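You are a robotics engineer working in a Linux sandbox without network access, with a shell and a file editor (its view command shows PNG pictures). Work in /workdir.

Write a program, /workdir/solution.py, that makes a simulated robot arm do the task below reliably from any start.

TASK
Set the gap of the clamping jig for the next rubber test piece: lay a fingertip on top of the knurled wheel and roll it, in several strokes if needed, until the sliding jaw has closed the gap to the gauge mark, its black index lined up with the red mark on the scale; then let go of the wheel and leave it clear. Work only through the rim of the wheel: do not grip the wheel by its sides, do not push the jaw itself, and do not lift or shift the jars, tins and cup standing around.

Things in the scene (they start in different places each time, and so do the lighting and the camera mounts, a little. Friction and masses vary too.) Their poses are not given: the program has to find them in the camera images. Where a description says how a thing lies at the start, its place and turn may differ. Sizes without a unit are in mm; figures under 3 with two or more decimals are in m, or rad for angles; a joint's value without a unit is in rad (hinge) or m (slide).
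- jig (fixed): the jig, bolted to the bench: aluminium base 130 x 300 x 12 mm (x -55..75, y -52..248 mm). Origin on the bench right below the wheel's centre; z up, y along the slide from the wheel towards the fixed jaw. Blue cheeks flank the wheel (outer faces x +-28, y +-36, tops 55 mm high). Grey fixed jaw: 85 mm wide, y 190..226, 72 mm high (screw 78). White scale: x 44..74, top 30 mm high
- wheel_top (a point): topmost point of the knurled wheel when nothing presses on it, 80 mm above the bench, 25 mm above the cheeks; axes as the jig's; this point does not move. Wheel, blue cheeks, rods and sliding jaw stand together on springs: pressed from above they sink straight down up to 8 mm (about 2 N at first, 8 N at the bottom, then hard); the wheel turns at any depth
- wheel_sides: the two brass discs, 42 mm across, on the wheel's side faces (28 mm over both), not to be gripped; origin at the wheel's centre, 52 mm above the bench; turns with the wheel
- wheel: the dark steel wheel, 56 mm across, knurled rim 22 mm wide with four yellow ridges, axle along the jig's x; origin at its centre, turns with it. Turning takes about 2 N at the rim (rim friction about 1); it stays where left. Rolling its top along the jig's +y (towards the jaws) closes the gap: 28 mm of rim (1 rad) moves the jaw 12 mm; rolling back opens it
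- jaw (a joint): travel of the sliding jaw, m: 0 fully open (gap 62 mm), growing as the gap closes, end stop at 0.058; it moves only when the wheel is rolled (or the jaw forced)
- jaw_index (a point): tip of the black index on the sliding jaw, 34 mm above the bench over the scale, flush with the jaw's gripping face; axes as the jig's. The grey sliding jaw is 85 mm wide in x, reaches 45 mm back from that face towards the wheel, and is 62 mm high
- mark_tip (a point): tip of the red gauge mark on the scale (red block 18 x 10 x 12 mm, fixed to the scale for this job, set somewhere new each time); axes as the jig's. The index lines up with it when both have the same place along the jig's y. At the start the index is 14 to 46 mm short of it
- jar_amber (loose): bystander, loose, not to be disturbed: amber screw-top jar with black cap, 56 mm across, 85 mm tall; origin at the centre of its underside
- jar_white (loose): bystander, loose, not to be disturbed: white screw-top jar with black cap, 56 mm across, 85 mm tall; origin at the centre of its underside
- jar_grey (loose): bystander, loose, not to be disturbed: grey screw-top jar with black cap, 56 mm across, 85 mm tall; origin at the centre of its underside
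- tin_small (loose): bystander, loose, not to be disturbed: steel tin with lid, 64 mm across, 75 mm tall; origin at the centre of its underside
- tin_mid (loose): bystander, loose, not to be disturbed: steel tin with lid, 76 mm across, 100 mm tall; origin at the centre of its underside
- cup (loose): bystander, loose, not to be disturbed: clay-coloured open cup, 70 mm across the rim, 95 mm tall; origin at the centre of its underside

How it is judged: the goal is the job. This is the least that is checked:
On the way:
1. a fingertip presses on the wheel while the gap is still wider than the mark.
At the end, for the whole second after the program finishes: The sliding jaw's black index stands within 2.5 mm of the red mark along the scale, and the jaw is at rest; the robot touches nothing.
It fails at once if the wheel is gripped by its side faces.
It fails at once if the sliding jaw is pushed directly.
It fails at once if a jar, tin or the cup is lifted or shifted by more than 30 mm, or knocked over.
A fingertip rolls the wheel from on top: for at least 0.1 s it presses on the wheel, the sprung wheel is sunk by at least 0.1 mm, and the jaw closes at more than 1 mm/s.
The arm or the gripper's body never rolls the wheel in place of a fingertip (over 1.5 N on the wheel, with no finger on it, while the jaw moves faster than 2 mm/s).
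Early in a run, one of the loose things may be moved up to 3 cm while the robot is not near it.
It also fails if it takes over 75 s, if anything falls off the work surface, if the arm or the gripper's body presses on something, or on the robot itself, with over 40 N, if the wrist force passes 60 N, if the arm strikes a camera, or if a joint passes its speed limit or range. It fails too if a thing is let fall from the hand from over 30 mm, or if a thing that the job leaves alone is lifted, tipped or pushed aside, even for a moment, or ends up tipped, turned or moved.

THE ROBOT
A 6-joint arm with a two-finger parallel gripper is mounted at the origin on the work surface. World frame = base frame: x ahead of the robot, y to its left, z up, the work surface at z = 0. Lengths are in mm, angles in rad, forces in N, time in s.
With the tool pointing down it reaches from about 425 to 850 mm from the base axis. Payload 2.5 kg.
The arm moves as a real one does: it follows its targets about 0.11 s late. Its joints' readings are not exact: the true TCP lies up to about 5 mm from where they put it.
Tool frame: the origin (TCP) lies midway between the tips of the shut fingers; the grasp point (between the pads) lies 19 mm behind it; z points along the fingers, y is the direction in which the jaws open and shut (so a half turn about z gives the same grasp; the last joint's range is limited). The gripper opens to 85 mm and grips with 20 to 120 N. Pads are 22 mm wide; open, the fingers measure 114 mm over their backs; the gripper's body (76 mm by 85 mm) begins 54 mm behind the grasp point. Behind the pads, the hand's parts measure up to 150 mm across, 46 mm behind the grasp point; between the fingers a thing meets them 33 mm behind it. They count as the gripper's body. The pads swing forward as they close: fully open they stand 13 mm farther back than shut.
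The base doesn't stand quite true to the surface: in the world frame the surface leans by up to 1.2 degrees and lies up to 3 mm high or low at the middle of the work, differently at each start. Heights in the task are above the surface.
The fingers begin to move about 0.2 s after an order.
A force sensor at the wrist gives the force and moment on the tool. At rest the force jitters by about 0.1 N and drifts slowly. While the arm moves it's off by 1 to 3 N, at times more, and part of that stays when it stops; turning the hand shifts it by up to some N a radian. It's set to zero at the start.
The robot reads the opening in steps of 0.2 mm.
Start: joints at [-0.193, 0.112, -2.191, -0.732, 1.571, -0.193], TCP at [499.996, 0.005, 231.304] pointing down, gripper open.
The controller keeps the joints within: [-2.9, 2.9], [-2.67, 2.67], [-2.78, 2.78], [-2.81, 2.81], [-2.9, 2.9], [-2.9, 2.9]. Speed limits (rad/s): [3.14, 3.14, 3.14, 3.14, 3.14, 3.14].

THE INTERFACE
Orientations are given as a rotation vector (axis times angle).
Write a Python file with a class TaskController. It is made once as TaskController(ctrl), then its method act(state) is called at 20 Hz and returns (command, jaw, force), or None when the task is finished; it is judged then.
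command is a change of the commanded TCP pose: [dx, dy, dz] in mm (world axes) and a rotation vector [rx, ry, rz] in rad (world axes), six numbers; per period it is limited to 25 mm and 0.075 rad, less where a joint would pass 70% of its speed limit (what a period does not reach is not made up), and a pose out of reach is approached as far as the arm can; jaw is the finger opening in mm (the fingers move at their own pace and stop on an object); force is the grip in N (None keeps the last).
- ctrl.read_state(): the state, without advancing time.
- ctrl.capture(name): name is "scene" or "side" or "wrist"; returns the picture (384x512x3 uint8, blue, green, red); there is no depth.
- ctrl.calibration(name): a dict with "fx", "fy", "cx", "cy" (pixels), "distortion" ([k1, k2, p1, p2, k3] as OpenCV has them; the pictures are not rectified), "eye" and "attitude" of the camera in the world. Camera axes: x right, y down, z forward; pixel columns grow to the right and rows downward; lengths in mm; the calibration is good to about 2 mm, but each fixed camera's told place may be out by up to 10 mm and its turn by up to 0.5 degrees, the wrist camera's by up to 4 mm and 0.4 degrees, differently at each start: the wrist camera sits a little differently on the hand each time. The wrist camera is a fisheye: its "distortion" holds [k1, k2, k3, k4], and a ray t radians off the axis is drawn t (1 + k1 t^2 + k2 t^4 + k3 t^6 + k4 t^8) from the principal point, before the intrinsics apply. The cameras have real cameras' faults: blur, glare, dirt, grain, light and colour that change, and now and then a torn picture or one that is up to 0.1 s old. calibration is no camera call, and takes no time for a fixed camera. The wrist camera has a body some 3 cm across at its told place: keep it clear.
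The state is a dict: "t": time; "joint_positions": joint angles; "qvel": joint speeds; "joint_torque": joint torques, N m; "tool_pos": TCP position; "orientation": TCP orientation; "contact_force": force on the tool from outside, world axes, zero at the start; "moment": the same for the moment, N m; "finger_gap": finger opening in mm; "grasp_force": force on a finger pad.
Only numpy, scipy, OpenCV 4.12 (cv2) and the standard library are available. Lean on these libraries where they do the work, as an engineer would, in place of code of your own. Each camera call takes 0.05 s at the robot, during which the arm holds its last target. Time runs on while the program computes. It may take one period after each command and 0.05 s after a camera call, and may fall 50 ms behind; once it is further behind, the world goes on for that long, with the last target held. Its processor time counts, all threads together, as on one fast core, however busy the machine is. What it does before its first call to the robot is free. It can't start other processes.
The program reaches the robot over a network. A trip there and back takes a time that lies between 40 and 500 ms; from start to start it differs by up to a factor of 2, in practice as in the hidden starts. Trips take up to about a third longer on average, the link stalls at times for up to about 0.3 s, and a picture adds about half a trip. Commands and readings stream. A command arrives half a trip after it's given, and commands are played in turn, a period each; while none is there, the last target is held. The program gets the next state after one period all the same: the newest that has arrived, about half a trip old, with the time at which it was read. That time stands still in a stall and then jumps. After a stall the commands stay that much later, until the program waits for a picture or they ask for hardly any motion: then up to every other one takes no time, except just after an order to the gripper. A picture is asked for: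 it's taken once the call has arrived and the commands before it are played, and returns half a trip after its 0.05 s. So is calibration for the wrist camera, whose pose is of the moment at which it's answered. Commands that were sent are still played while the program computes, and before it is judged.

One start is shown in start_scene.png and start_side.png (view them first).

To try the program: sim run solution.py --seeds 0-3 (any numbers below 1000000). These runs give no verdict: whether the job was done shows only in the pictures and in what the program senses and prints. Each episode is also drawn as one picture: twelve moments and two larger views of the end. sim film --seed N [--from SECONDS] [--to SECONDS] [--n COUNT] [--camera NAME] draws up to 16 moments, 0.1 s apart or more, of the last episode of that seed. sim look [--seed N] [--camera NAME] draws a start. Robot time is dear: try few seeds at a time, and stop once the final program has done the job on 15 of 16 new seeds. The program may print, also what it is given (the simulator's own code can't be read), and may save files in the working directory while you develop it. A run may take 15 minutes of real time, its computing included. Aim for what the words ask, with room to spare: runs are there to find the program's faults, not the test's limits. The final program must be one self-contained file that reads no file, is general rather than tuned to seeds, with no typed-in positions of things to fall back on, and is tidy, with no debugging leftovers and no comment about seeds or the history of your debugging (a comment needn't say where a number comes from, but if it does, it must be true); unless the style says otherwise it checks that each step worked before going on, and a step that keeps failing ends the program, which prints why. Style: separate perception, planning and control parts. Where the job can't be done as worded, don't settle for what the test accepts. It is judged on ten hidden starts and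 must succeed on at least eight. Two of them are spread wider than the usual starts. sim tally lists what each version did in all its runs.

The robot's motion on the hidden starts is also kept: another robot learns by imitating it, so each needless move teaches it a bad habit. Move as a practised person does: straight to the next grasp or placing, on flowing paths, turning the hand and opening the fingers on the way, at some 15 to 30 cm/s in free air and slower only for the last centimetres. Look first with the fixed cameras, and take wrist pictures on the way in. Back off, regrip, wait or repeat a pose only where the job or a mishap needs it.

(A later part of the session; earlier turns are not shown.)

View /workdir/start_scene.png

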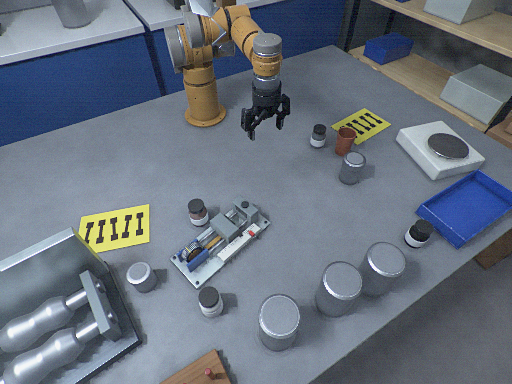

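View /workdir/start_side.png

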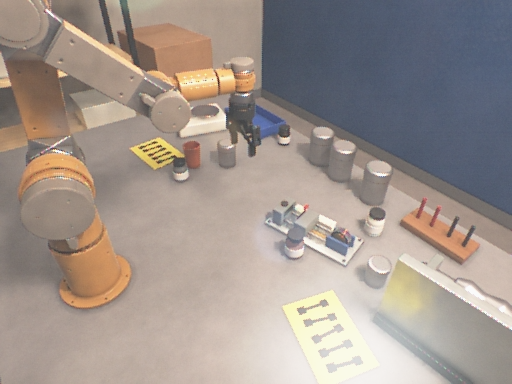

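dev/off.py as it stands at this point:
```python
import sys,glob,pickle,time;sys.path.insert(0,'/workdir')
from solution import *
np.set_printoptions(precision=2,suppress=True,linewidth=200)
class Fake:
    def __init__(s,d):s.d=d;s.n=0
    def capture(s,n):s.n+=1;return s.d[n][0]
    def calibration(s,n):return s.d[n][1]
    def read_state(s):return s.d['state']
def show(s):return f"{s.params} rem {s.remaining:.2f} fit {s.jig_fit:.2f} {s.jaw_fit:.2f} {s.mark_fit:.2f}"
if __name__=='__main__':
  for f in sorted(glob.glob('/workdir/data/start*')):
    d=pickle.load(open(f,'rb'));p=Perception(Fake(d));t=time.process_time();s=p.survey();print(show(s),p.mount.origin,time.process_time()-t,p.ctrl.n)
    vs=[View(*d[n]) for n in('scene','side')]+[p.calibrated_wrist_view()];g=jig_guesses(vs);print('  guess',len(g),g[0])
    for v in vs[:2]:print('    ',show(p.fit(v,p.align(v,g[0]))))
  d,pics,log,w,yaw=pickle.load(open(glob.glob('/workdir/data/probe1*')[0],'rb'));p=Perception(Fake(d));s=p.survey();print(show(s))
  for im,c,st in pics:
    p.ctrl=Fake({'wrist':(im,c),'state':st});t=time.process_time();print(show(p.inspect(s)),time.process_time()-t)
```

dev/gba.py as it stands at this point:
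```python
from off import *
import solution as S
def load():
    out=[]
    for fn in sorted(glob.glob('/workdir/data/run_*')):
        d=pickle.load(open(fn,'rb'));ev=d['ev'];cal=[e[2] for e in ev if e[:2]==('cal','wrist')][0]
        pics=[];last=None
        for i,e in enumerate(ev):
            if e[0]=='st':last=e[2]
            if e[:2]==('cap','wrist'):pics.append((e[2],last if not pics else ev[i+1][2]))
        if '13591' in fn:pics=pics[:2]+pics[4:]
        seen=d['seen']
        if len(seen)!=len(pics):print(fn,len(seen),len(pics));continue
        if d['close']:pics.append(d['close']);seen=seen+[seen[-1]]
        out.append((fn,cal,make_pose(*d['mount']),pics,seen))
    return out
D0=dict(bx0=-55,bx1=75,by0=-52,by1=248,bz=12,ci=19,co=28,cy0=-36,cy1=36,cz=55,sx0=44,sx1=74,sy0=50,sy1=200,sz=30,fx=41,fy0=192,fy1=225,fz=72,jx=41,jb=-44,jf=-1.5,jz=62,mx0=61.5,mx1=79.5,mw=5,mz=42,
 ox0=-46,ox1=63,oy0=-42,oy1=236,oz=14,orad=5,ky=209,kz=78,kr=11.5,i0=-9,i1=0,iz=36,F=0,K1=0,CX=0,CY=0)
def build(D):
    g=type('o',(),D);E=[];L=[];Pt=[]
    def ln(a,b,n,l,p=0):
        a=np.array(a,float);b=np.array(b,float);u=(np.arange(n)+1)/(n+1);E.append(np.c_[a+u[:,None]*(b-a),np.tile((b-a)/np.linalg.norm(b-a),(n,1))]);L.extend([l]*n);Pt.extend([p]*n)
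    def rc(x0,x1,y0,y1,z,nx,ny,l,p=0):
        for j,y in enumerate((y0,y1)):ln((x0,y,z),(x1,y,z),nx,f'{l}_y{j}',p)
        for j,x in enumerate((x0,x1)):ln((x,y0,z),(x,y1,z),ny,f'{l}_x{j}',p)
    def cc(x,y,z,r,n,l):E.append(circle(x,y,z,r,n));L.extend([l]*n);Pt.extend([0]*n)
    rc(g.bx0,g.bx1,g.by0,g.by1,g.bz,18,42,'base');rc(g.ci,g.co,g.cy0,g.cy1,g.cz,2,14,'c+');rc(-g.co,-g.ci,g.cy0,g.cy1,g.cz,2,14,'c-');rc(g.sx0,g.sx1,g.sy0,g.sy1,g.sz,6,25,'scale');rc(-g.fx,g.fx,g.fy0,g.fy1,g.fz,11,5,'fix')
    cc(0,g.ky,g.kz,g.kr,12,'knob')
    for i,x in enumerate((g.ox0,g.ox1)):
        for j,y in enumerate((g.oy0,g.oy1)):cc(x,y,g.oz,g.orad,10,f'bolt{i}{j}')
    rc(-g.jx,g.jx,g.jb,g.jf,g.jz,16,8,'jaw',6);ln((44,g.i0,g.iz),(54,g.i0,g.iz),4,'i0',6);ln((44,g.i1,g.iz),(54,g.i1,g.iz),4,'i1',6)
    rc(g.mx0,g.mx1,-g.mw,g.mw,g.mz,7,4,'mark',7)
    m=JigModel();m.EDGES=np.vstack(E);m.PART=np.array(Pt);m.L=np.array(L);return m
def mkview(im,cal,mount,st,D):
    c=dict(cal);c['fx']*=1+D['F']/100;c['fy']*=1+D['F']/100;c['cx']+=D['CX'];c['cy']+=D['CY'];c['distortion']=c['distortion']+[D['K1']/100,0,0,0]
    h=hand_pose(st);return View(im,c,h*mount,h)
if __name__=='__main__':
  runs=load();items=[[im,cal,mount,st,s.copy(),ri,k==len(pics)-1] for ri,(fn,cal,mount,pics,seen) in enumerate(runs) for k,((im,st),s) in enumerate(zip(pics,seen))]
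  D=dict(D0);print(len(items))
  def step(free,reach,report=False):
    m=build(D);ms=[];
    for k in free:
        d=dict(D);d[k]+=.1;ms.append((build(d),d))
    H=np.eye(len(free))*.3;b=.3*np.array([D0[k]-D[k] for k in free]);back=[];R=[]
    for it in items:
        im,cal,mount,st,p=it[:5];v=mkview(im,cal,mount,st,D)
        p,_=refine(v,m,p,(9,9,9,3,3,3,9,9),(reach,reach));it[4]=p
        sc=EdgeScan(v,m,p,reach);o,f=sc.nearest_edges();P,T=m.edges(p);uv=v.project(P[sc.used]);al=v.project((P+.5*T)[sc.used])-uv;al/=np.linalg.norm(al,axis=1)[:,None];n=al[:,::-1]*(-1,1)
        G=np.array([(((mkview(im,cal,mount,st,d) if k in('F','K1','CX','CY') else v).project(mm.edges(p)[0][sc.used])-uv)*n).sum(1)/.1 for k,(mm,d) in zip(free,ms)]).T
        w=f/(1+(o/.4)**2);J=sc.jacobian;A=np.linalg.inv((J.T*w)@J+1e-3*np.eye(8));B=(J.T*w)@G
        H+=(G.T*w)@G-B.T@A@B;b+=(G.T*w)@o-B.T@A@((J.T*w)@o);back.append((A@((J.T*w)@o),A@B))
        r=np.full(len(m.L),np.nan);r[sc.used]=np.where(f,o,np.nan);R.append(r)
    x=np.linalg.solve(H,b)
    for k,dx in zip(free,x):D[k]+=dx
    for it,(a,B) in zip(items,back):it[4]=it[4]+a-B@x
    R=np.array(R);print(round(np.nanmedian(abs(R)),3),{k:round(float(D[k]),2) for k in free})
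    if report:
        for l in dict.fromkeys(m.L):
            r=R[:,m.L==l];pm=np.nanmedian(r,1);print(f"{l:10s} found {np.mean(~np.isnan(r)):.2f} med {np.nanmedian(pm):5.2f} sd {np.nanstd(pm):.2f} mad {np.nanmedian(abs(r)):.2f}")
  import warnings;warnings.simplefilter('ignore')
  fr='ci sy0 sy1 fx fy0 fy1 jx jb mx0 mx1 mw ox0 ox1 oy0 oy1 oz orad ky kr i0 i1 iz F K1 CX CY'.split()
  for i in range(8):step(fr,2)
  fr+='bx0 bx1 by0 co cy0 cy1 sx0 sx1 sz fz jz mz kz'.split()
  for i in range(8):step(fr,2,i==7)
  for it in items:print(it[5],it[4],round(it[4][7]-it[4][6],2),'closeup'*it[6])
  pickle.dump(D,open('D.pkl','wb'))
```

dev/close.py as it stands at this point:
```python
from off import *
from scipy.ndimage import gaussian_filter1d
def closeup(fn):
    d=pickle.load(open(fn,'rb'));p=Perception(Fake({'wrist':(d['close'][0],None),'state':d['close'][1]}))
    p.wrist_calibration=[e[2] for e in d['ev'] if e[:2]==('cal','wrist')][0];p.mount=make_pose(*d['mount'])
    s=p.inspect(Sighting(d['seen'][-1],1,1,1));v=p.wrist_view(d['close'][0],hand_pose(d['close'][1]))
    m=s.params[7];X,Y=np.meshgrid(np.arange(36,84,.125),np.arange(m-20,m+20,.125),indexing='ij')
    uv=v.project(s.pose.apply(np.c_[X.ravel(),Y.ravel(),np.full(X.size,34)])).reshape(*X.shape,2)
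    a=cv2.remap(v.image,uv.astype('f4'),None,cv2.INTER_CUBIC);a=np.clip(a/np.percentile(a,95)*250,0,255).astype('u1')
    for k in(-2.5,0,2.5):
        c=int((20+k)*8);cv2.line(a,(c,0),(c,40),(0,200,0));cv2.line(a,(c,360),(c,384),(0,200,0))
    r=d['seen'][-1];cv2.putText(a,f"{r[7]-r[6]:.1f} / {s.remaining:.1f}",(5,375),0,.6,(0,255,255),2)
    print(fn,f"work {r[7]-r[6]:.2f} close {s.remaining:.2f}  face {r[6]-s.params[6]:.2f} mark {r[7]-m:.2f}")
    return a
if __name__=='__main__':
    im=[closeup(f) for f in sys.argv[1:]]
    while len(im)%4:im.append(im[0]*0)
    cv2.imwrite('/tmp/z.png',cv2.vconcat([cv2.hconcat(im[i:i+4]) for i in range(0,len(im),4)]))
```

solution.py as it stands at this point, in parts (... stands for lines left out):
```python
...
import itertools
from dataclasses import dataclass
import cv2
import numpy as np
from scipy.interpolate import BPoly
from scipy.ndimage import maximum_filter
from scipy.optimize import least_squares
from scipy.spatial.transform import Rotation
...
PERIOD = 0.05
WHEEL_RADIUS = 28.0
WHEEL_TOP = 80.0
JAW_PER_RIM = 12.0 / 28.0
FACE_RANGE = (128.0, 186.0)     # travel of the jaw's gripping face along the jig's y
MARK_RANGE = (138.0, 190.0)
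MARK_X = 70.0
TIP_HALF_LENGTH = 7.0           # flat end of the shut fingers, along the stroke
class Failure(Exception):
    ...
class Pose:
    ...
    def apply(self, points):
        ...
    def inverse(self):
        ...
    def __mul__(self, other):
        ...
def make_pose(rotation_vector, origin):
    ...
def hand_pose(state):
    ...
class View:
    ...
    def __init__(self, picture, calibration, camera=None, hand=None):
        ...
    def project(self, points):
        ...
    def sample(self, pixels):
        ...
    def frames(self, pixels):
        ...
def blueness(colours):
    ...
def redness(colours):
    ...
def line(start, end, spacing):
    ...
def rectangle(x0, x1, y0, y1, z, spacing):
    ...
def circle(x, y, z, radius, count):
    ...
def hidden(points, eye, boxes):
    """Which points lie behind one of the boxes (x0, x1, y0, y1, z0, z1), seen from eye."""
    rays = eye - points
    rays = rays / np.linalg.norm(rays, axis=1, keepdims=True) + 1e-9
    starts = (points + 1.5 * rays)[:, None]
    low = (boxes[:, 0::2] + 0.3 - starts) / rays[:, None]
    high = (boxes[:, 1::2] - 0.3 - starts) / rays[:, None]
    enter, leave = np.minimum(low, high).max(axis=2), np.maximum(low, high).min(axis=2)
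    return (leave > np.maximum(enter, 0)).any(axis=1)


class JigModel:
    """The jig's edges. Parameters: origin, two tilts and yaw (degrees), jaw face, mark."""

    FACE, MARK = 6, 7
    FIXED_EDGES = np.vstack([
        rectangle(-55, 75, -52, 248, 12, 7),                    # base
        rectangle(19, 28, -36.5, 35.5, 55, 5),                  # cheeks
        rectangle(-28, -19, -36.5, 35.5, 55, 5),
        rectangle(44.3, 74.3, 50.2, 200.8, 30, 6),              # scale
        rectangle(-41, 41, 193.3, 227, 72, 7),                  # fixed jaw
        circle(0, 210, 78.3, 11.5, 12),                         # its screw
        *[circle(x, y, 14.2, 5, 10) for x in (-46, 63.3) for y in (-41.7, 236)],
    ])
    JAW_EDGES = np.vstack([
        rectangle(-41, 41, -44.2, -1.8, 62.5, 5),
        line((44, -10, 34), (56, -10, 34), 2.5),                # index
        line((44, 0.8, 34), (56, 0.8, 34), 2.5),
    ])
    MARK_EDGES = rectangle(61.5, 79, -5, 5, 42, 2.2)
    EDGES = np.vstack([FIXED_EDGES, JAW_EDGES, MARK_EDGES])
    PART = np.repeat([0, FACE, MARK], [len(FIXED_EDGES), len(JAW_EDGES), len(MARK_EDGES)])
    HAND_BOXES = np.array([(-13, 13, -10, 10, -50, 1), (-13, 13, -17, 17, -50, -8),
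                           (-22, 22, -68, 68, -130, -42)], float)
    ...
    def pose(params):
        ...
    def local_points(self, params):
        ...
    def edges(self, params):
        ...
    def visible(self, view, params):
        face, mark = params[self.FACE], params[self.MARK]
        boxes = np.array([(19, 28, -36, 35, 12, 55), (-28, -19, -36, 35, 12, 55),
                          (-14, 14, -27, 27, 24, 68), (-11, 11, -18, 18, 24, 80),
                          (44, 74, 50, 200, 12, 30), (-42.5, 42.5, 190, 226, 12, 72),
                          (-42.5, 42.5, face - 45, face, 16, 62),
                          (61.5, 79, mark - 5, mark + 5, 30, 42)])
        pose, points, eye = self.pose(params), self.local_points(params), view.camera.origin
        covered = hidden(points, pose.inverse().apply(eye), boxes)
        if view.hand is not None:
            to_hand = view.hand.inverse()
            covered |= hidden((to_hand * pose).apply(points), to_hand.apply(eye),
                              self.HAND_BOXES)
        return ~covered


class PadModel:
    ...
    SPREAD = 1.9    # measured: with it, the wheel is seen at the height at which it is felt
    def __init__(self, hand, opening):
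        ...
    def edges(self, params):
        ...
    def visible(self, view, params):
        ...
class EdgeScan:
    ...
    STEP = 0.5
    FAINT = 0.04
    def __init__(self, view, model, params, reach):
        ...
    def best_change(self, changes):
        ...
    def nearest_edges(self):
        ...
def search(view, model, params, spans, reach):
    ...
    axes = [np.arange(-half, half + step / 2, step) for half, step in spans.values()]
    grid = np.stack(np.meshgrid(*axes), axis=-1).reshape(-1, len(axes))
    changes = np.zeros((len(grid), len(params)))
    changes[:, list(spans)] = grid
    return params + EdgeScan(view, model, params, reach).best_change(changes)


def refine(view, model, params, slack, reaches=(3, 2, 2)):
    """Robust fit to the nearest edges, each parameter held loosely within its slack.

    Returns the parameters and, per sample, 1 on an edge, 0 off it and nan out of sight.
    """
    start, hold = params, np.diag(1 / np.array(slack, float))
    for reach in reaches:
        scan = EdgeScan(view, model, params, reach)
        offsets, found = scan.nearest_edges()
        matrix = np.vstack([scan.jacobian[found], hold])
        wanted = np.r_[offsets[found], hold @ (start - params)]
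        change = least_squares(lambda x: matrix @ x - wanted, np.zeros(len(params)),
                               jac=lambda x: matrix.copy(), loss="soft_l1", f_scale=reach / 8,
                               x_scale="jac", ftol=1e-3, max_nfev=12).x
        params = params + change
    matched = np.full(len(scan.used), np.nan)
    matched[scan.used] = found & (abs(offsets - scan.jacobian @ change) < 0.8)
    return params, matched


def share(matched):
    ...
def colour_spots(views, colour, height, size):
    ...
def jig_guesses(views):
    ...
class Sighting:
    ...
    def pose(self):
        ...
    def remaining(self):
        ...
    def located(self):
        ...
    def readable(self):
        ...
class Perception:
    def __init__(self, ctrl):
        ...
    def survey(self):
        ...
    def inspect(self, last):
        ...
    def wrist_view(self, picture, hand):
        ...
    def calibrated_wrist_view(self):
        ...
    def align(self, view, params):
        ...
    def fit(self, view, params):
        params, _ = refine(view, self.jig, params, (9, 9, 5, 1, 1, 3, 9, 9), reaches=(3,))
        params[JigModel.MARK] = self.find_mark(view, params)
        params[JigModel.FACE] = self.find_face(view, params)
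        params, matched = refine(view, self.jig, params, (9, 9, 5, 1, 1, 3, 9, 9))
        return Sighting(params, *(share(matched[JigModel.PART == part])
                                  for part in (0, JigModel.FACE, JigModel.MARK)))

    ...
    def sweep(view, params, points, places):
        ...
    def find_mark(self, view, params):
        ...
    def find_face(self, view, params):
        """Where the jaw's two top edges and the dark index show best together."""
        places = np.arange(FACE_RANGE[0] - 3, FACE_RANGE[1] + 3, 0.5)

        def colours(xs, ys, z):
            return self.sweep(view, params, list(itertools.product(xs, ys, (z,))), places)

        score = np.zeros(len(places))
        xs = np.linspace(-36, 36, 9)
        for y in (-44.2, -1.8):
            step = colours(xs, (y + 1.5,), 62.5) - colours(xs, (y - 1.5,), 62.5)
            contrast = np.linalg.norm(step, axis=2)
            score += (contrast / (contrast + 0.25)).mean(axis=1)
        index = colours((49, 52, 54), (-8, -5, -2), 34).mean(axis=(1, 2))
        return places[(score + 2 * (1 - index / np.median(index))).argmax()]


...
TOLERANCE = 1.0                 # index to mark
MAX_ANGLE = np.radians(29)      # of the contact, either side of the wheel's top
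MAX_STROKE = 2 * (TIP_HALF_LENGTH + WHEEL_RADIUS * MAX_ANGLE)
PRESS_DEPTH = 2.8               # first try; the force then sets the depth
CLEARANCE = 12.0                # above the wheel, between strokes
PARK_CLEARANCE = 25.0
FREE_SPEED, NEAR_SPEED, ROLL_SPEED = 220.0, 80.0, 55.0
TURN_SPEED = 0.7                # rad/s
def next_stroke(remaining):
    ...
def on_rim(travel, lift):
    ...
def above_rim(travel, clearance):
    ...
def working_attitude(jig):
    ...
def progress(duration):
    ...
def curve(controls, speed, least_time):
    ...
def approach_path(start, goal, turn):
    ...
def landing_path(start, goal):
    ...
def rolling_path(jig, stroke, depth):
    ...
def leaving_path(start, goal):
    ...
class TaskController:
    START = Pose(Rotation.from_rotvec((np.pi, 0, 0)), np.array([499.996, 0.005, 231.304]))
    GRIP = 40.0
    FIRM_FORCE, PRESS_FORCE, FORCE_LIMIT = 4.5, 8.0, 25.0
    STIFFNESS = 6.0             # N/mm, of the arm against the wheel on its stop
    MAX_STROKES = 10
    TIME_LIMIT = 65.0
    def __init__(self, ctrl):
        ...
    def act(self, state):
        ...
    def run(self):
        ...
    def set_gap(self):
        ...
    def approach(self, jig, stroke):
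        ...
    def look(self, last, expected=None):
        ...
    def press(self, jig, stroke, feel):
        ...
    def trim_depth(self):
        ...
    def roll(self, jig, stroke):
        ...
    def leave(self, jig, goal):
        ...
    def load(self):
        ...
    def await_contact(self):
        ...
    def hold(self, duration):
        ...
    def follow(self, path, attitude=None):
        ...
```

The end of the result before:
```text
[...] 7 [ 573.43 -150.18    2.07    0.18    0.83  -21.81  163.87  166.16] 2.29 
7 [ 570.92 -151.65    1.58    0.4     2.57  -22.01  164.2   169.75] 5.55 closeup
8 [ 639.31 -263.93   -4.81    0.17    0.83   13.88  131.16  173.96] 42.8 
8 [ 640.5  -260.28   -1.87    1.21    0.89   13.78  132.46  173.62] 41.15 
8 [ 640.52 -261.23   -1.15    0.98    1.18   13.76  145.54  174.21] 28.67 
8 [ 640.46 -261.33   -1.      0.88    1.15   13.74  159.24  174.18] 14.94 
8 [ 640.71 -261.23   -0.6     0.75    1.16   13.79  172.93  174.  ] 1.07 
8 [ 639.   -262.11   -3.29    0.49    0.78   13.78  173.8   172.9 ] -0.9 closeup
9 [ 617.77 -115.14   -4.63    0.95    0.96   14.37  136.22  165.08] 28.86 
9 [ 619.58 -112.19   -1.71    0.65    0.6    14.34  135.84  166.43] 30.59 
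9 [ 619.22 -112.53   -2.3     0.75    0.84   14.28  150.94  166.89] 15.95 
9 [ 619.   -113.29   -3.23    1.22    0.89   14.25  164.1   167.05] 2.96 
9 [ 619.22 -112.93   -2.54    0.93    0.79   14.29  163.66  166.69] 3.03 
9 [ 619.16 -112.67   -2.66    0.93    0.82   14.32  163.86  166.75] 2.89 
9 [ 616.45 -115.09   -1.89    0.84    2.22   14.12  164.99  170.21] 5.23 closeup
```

```bash
cd /workdir/dev; sed -i "s/ iz F K1 CX CY'/ iz'/; s/  for it in items:print.*//" gba.py; OMP_NUM_THREADS=1 python3 gba.py | grep "^0\." | tail -1
cat > replay.py <<'E'
from off import *
import solution as S
class Rep:
    def __init__(s,ev):s.ev=ev;s.i=0
    def nxt(s,k,n=None):
        while s.ev[s.i][:2]!=(k,n):s.i+=1
        s.i+=1;return s.ev[s.i-1][2]
    def capture(s,n):return s.nxt('cap',n)
    def calibration(s,n):return s.nxt('cal',n)
    def read_state(s):return s.nxt('st')
def truth(d,p,s):
    "index front edge to mark centre in the overhead close-up"
    p.ctrl=Fake({'wrist':(d['close'][0],None),'state':d['close'][1]});c=p.inspect(s);v=p.wrist_view(d['close'][0],hand_pose(d['close'][1]))
    y=np.arange(-9,9.01,.1);m=c.params[7]+y;r=redness(p.sweep(v,c.params,[(x,0,41) for x in range(65,77,2)],m)).mean(1);h=m[r>.5*r.max()];mk=(h[0]+h[-1])/2
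    f=c.params[6]+np.arange(-3,3.01,.1);g=p.sweep(v,c.params,[(x,0,36) for x in (45,47,49,51)],f)[...,1].mean(1);dg=g[10:]-g[:-10]
    return mk-f[5:-5][dg.argmax()],c
def run(fn):
    d=pickle.load(open(fn,'rb'));ev=d['ev']
    if '13591' in fn:
        w=[i for i,e in enumerate(ev) if e[:2]==('cap','wrist')];ev=[e for i,e in enumerate(ev) if i not in w[2:4]]
    p=Perception(Rep(ev));ss=[p.survey()]
    try:
        while 1:ss.append(p.inspect(ss[-1]))
    except IndexError:pass
    I=ss[1].pose.inverse();P=np.array([I.apply(st['tool_pos']) for st,_,_ in d['log'] if 6<st['contact_force'][2]<16])
    def prof(y):return 52+np.sqrt(28**2-np.maximum(abs(y)-7,0)**2)
    r=least_squares(lambda x:np.r_[prof(P[:,1]-x[1])-x[0]-P[:,2],.05*x[1]],[2,0],loss='soft_l1',f_scale=.2)
    t,c=truth(d,p,ss[-1]) if d['close'] else (np.nan,None)
    return ss,r.x,t,np.median(P[:,0])
if __name__=='__main__':
    A=[]
    for fn in sorted(glob.glob('/workdir/data/run_*')):
        ss,x,t,_=run(fn);A.append((*x,ss[-1].remaining-t,ss[0].remaining-ss[1].remaining,np.std([s.params[7] for s in ss[1:]]),np.std([s.params[2] for s in ss[1:]])))
        print(fn[-14:-4],'stop,y0',x,f'truth {t:.2f}',np.array([s.remaining for s in ss]),'min fits',np.min([(s.jig_fit,s.jaw_fit,s.mark_fit) for s in ss[1:]],0))
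    print('stop y0 err survey-first sdmark sdz\n',np.nanmean(A,0),'\n',np.nanstd(A,0))
E
OMP_NUM_THREADS=1 python3 replay.py
```

```text
0.25 {'ci': 18.9, 'sy0': 50.18, 'sy1': 200.67, 'fx': 40.85, 'fy0': 191.07, 'fy1': 226.19, 'jx': 41.12, 'jb': -44.74, 'mx0': 61.47, 'mx1': 79.29, 'mw': 4.52, 'ox0': -45.28, 'ox1': 63.29, 'oy0': -40.81, 'oy1': 235.91, 'oz': 14.5, 'orad': 4.66, 'ky': 208.66, 'kr': 12.19, 'i0': -10.24, 'i1': 0.63, 'iz': 36.9, 'bx0': -54.13, 'bx1': 74.18, 'by0': -51.55, 'co': 27.36, 'cy0': -36.09, 'cy1': 35.66, 'sx0': 44.19, 'sx1': 74.51, 'sz': 30.99, 'fz': 72.25, 'jz': 63.34, 'mz': 40.86, 'kz': 78.33}
13490_3182 stop,y0 [ 2.1  -0.37] truth 23.50 [25.34 25.34] min fits [0.8  0.65 1.  ]
13492_3180 stop,y0 [1.94 0.72] truth 33.38 [33.04 32.33] min fits [0.82 0.69 0.73]
13494_3178 stop,y0 [ 1.99 -0.07] truth 34.57 [35.64 35.53] min fits [0.84 0.57 0.91]
13591_5482 stop,y0 [ 2.02 -2.23] truth -0.30 [25.34 25.4  13.8  -0.06] min fits [0.78 0.65 1.  ]
13757_6428 stop,y0 [ 2.57 -0.95] truth 0.10 [22.89 22.99 11.43  0.55] min fits [0.82 0.74 0.86]
13759_6426 stop,y0 [ 4.28 -0.31] truth 0.97 [34.53 34.77 14.99  0.89] min fits [0.7  0.62 0.77]
13759_6429 stop,y0 [ 1.11 -0.26] truth -0.15 [43.04 43.19 31.81 15.7  -0.48] min fits [0.7  0.67 1.  ]
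13766_6427 stop,y0 [2.6  0.43] truth 0.45 [28.09 27.56 15.28  1.88  1.22  1.38  1.09  0.93] min fits [0.75 0.79 0.91]
13772_7971 stop,y0 [ 1.19 -1.62] truth 0.76 [44.34 40.99 27.92 14.54  0.52] min fits [0.72 0.62 0.55]
13773_7842 stop,y0 [ 1.51 -0.42] truth -1.16 [28.38 28.28 13.61  1.22  1.64  0.99] min fits [0.69 0.63 0.73]
stop y0 err survey-first sdmark sdz
 [ 2.13 -0.51  0.44  0.43  0.18  0.41] 
 [0.86 0.84 0.94 1.02 0.16 0.38]
```

```bash
cd /workdir; python3 - <<'E'
s=open('solution.py').read()
a=s.index("    FIXED_EDGES = np");b=s.index("    EDGES = np.vstack([FIXED")
s=s[:a]+'''    # Edges as they show in pictures, where bevels and blur shift them by up to a mm or two.
    FIXED_EDGES = np.vstack([
        rectangle(-54.1, 74.2, -51.6, 248, 12, 7),              # base
        rectangle(18.9, 27.4, -36.1, 35.7, 55, 5),              # cheeks
        rectangle(-27.4, -18.9, -36.1, 35.7, 55, 5),
        rectangle(44.2, 74.5, 50.2, 200.7, 31, 4),              # scale
        rectangle(-40.9, 40.9, 191.1, 226.2, 72.2, 9),          # fixed jaw
        circle(0, 208.7, 78.3, 12.2, 12),                       # its screw
        *[circle(x, y, 14.5, 4.7, 14) for x in (-45.3, 63.3) for y in (-40.8, 235.9)],
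    ])
    JAW_BACK, JAW_FRONT, JAW_TOP = -44.7, -1.5, 63.3
    JAW_EDGES = np.vstack([
        line((-41, JAW_BACK, JAW_TOP), (41, JAW_BACK, JAW_TOP), 5),
        line((-41, JAW_FRONT, JAW_TOP), (41, JAW_FRONT, JAW_TOP), 5),
        line((44, -10.2, 36.9), (54, -10.2, 36.9), 2),          # index
        line((44, 0.6, 36.9), (54, 0.6, 36.9), 2),
    ])
    MARK_EDGES = rectangle(61.5, 79.3, -4.5, 4.5, 41, 2.2)
'''+s[b:]
s=s.replace("""        for y in (-44.2, -1.8):
            step = colours(xs, (y + 1.5,), 62.5) - colours(xs, (y - 1.5,), 62.5)
""","""        for y in (JigModel.JAW_BACK, JigModel.JAW_FRONT):
            step = (colours(xs, (y + 1.5,), JigModel.JAW_TOP)
                    - colours(xs, (y - 1.5,), JigModel.JAW_TOP))
""").replace("(9, 9, 5, 1, 1, 3, 9, 9)","(9, 9, 9, 2, 2, 3, 9, 9)").replace("(61.5, 79, mark - 5, mark + 5, 30, 42)","(61.5, 79, mark - 4.5, mark + 4.5, 30, 41)").replace("reaches=(3, 2, 2)","reaches=(3, 2, 2, 2)")
open('solution.py','w').write(s)
E
cd dev; sed -i 's/for x in (45,47,49,51)/for x in (45,46)/' replay.py; OMP_NUM_THREADS=1 python3 replay.py
```

```text
13490_3182 stop,y0 [3.58 0.11] truth 25.69 [24.37 27.03] min fits [0.86 0.85 0.96]
13492_3180 stop,y0 [3.06 1.23] truth 33.33 [32.43 32.61] min fits [0.84 0.55 0.88]
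13494_3178 stop,y0 [3.46 0.47] truth 34.56 [35.83 36.56] min fits [0.88 0.49 0.96]
13591_5482 stop,y0 [ 3.61 -1.8 ] truth -0.24 [24.37 27.1  15.69  1.6 ] min fits [0.85 0.87 1.  ]
13757_6428 stop,y0 [ 4.3  -0.52] truth 0.03 [23.38 24.75 12.15  1.41] min fits [0.83 0.46 0.92]
13759_6426 stop,y0 [4.82 0.1 ] truth 0.83 [35.63 36.75 17.87  2.96] min fits [0.8  0.82 0.96]
13759_6429 stop,y0 [2.94 0.08] truth -0.22 [44.25 45.33 34.12 18.16  1.81] min fits [0.84 0.75 0.79]
13766_6427 stop,y0 [3.2  0.81] truth 0.45 [28.48 29.61 16.83  3.67  2.77  2.82  2.46  2.23] min fits [0.81 0.9  1.  ]
13772_7971 stop,y0 [ 2.72 -1.07] truth 0.72 [42.61 41.06 28.78 14.91  0.87] min fits [0.76 0.5  0.79]
13773_7842 stop,y0 [2.77 0.14] truth -0.16 [28.66 30.57 15.97  3.03  3.05  2.93] min fits [0.84 0.82 0.96]
stop y0 err survey-first sdmark sdz
 [ 3.45 -0.05  1.5  -1.14  0.13  0.29] 
 [0.64 0.84 1.02 1.18 0.09 0.3 ]
```

```bash
cd /workdir/dev; cat > feat.py <<'E'
from replay import *
from gba import load
def feats(v,c):
    P=Perception;o=np.arange(-3.5,3.51,.1);out=[]
    def edge(xs,y,z,base,ch=None):
        g=P.sweep(v,c,[(x,y,z) for x in xs],base+o);dg=(g[16:]-g[:-16]).mean(1)
        dg=np.linalg.norm(dg*[.5,.8,.5],axis=1) if ch is None else ch*dg[:,1]
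        return base+o[8:-8][dg.argmax()]
    xs=np.linspace(-36,36,15);f,m=c[6],c[7]
    out=[edge(xs,-44.5,62,f),edge(xs,-1,62,f),edge((46,48,50,52),-9,37,f,-1),edge((45,46,47,49,51),0,37,f,1)]
    xs=np.arange(64,78,2);out+=[edge(xs,-5,42,m),edge(xs,5,42,m)]
    y=m+np.arange(-20,12,.1);r=redness(P.sweep(v,c,[(x,0,42) for x in xs],y)).mean(1);h=y[r>.5*r.max()]
    eye=JigModel.pose(c).inverse().apply(v.camera.origin);sh=12*(m-eye[1])/(eye[2]-30)
    out.append((h[0]+h[-1])/2+sh/2)
    return np.array(out)
for fn,cal,mount,pics,seen in load():
    ss,x,t,_=run(fn);print(fn[-14:-4],'truth',round(t,2));p=Perception(None);p.mount=mount;p.wrist_calibration=cal
    for k,(im,st) in enumerate(pics):
        v=p.wrist_view(im,hand_pose(st));c=p.fit(v,p.align(v,ss[min(k,len(ss)-1)].params)).params
        if k in(0,1,len(pics)-2,len(pics)-1):
            f=feats(v,c);print('   ',k,f[:4],f[4:],c[6:])
E
OMP_NUM_THREADS=1 python3 feat.py
```

```text
13490_3182 truth 25.69
    0 [140.43 140.33 139.63 140.43] [164.8 165.6 164.8] [140.83 165.2 ]
    1 [142.11 141.11 138.91 141.41] [167.21 166.21 167.26] [140.71 167.71]
    2 [138.86 138.76 139.26 139.86] [165.76 165.46 165.07] [139.66 165.46]
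13492_3180 truth 33.33
    0 [136.48 136.38 137.08 137.58] [169.5  169.5  169.45] [137.28 169.7 ]
    1 [138.91 136.41 135.61 137.51] [170.74 168.24 175.95] [138.31 170.84]
    2 [136.38 135.48 134.28 136.68] [170.45 169.85 169.94] [136.28 170.25]
13494_3178 truth 34.56
    0 [130.08 131.28 127.58 129.78] [166.39 165.19 166.4 ] [130.28 166.09]
    1 [131.76 128.56 127.96 131.36] [166.91 165.11 167.19] [130.66 167.21]
    2 [130.31 129.51 129.81 131.21] [165.51 165.21 165.19] [130.51 165.41]
13591_5482 truth -0.24
    0 [140.43 140.33 139.63 140.43] [164.8 165.6 164.8] [140.83 165.2 ]
    1 [142.01 141.01 139.21 141.41] [167.18 166.28 167.19] [140.61 167.68]
    3 [166.85 166.35 164.05 166.45] [167.18 166.28 167.08] [165.85 167.48]
    4 [165.7 167.3 164.4 165.9] [166.29 165.79 165.28] [166.   165.89]
13757_6428 truth 0.03
    0 [141.43 142.43 141.53 141.23] [165.   164.3  164.93] [141.33 164.5 ]
    1 [143.87 141.67 140.07 142.57] [166.42 165.22 165.91] [141.97 166.72]
    3 [165.86 163.56 162.16 166.96] [165.7  164.9  165.61] [164.66 166.1 ]
    4 [164.75 166.25 163.75 164.05] [164.69 164.19 164.16] [165.05 164.59]
13759_6426 truth 0.83
    0 [130.5 135.9 133.  135.2] [166.12 168.22 169.79] [133.2  168.82]
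    1 [132.65 134.55 131.75 133.75] [169.44 168.64 170.01] [133.25 170.04]
    3 [168.82 168.32 166.42 168.12] [170.09 168.99 170.81] [167.42 170.39]
    4 [167.02 168.12 167.72 167.92] [169.66 168.96 169.  ] [168.32 169.16]
13759_6429 truth -0.22
    0 [129.52 131.02 127.82 129.72] [173.85 172.95 174.12] [129.52 173.75]
    1 [129.43 129.43 126.13 129.83] [173.75 172.75 173.97] [128.83 174.15]
    4 [173.38 172.68 170.08 172.68] [173.46 172.66 173.89] [172.08 173.86]
    5 [172.14 170.74 172.74 172.44] [172.33 172.83 172.43] [172.54 173.03]
13766_6427 truth 0.45
    0 [138.46 136.06 137.66 137.66] [164.94 165.34 165.51] [136.66 165.14]
    1 [137.37 137.57 134.87 137.17] [165.48 164.78 165.7 ] [136.57 166.18]
    7 [164.03 164.63 162.23 165.13] [165.96 164.96 165.96] [163.93 166.16]
    8 [164.74 163.64 164.84 164.64] [165.33 165.43 165.18] [164.44 165.33]
13772_7971 truth 0.72
    0 [130.42 130.02 130.22 131.82] [172.73 174.73 171.82] [131.02 173.63]
    1 [132.81 135.21 135.21 131.31] [173.59 171.59 178.71] [132.51 173.59]
    4 [173.65 171.75 170.35 175.75] [173.79 171.79 177.63] [173.05 173.89]
    5 [172.97 170.97 172.47 172.37] [173.47 172.47 172.67] [173.57 172.87]
13773_7842 truth -0.16
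    0 [138.17 135.67 137.27 137.17] [164.87 165.07 165.89] [136.27 164.97]
    1 [135.51 137.71 134.41 137.01] [165.98 164.88 166.34] [135.81 166.38]
    5 [164.  165.2 162.8 166.1] [166.64 165.14 166.71] [163.8  166.74]
    6 [164.88 163.48 164.78 166.28] [165.49 164.99 165.3 ] [165.08 165.39]
```

```bash
cd /workdir; python3 - <<'E'
s=open('solution.py').read()
s=s.replace("-44.7, -1.5, 63.3","-44.2, -1.6, 62.4").replace("line((44, -10.2, 36.9), (54, -10.2, 36.9), 2),          # index","line((44, -10, 35), (54, -10, 35), 2),                  # index").replace("line((44, 0.6, 36.9), (54, 0.6, 36.9), 2)","line((44, 0.5, 35), (54, 0.5, 35), 2)").replace("rectangle(61.5, 79.3, -4.5, 4.5, 41, 2.2)","rectangle(61.5, 79.3, -4.6, 4.6, 42, 2.2)").replace("mark - 4.5, mark + 4.5, 30, 41","mark - 4.5, mark + 4.5, 30, 42")
open('solution.py','w').write(s)
E
cd dev; sed -i 's/return mk-f\[5:-5\]\[dg.argmax()\],c/return (mk-f[5:-5][dg.argmax()]+c.remaining)\/2,c/' replay.py; OMP_NUM_THREADS=1 python3 replay.py; sed -i 's|f_scale=reach / 8|f_scale=reach / 3|' ../solution.py;  OMP_NUM_THREADS=1 python3 replay.py
python3 -c "
from gba import *
im=[r[3][-2][0] for r in load() if r[0][-8:-4] in('7971','3180','6426','7842')]
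cv2.imwrite('/tmp/z.png',cv2.vconcat([cv2.resize(i[120:240,30:330],None,fx=4,fy=4,interpolation=cv2.INTER_CUBIC) for i in im]))"
```

View /tmp/z.png

```text
13490_3182 stop,y0 [3.44 0.16] truth 25.80 [24.86 25.47] min fits [0.86 0.78 0.96]
13492_3180 stop,y0 [3.12 1.21] truth 33.90 [33.09 31.92] min fits [0.83 0.57 0.79]
13494_3178 stop,y0 [3.38 0.46] truth 35.05 [35.79 35.64] min fits [0.88 0.45 1.  ]
13591_5482 stop,y0 [ 3.46 -1.79] truth -0.12 [24.86 25.49 13.89  0.3 ] min fits [0.85 0.78 1.  ]
13757_6428 stop,y0 [ 4.18 -0.51] truth 0.01 [23.25 22.97 11.34  0.71] min fits [0.81 0.62 0.92]
13759_6426 stop,y0 [4.72 0.1 ] truth 0.90 [35.34 34.7  15.46  1.18] min fits [0.8  0.62 0.92]
13759_6429 stop,y0 [2.94 0.1 ] truth 0.47 [43.97 44.   32.45 16.23  0.3 ] min fits [0.84 0.82 0.79]
13766_6427 stop,y0 [2.99 0.85] truth 0.76 [28.55 27.69 14.98  2.2   1.3   1.4   1.1   1.  ] min fits [0.8  0.85 0.96]
13772_7971 stop,y0 [ 3.42 -0.29] truth 0.50 [43.23 27.24 13.68 -0.08] min fits [0.76 0.5  0.75]
13773_7842 stop,y0 [2.8  0.12] truth 0.46 [28.64 28.4  13.64  1.65  1.47  1.1 ] min fits [0.82 0.53 0.96]
stop y0 err survey-first sdmark sdz
 [ 3.44  0.04 -0.02  1.81  0.11  0.27] 
 [0.56 0.77 0.77 4.76 0.09 0.3 ]
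13490_3182 stop,y0 [3.31 0.18] truth 25.78 [24.76 25.38] min fits [0.86 0.78 0.96]
13492_3180 stop,y0 [3.37 1.18] truth 33.90 [32.95 40.3 ] min fits [0.83 0.6  0.38]
13494_3178 stop,y0 [3.23 0.51] truth 34.99 [35.68 35.74] min fits [0.86 0.45 1.  ]
13591_5482 stop,y0 [ 3.37 -1.78] truth -0.14 [24.76 25.5  13.82  0.19] min fits [0.85 0.78 1.  ]
13757_6428 stop,y0 [ 4.32 -0.52] truth -0.02 [22.78 23.07 11.36  0.89] min fits [0.82 0.63 0.92]
13759_6426 stop,y0 [4.68 0.13] truth 0.85 [35.21 34.95 15.75  1.37] min fits [0.8  0.67 0.92]
13759_6429 stop,y0 [2.79 0.18] truth 0.18 [43.86 43.85 32.42 16.09  0.28] min fits [0.85 0.78 0.75]
13766_6427 stop,y0 [2.87 0.84] truth 0.70 [28.4  27.81 15.    2.42  1.34  1.36  0.96  1.03] min fits [0.8  0.82 1.  ]
13772_7971 stop,y0 [ 3.48 -0.29] truth 0.34 [44.17 27.06 13.79 -0.41] min fits [0.77 0.5  0.79]
13773_7842 stop,y0 [2.57 0.11] truth 0.48 [28.54 28.82 14.12  1.51  1.6   1.19] min fits [0.82 0.57 0.96]
stop y0 err survey-first sdmark sdz
 [3.4  0.05 0.89 0.86 0.14 0.28] 
 [0.62 0.77 1.9  5.84 0.1  0.29]
```

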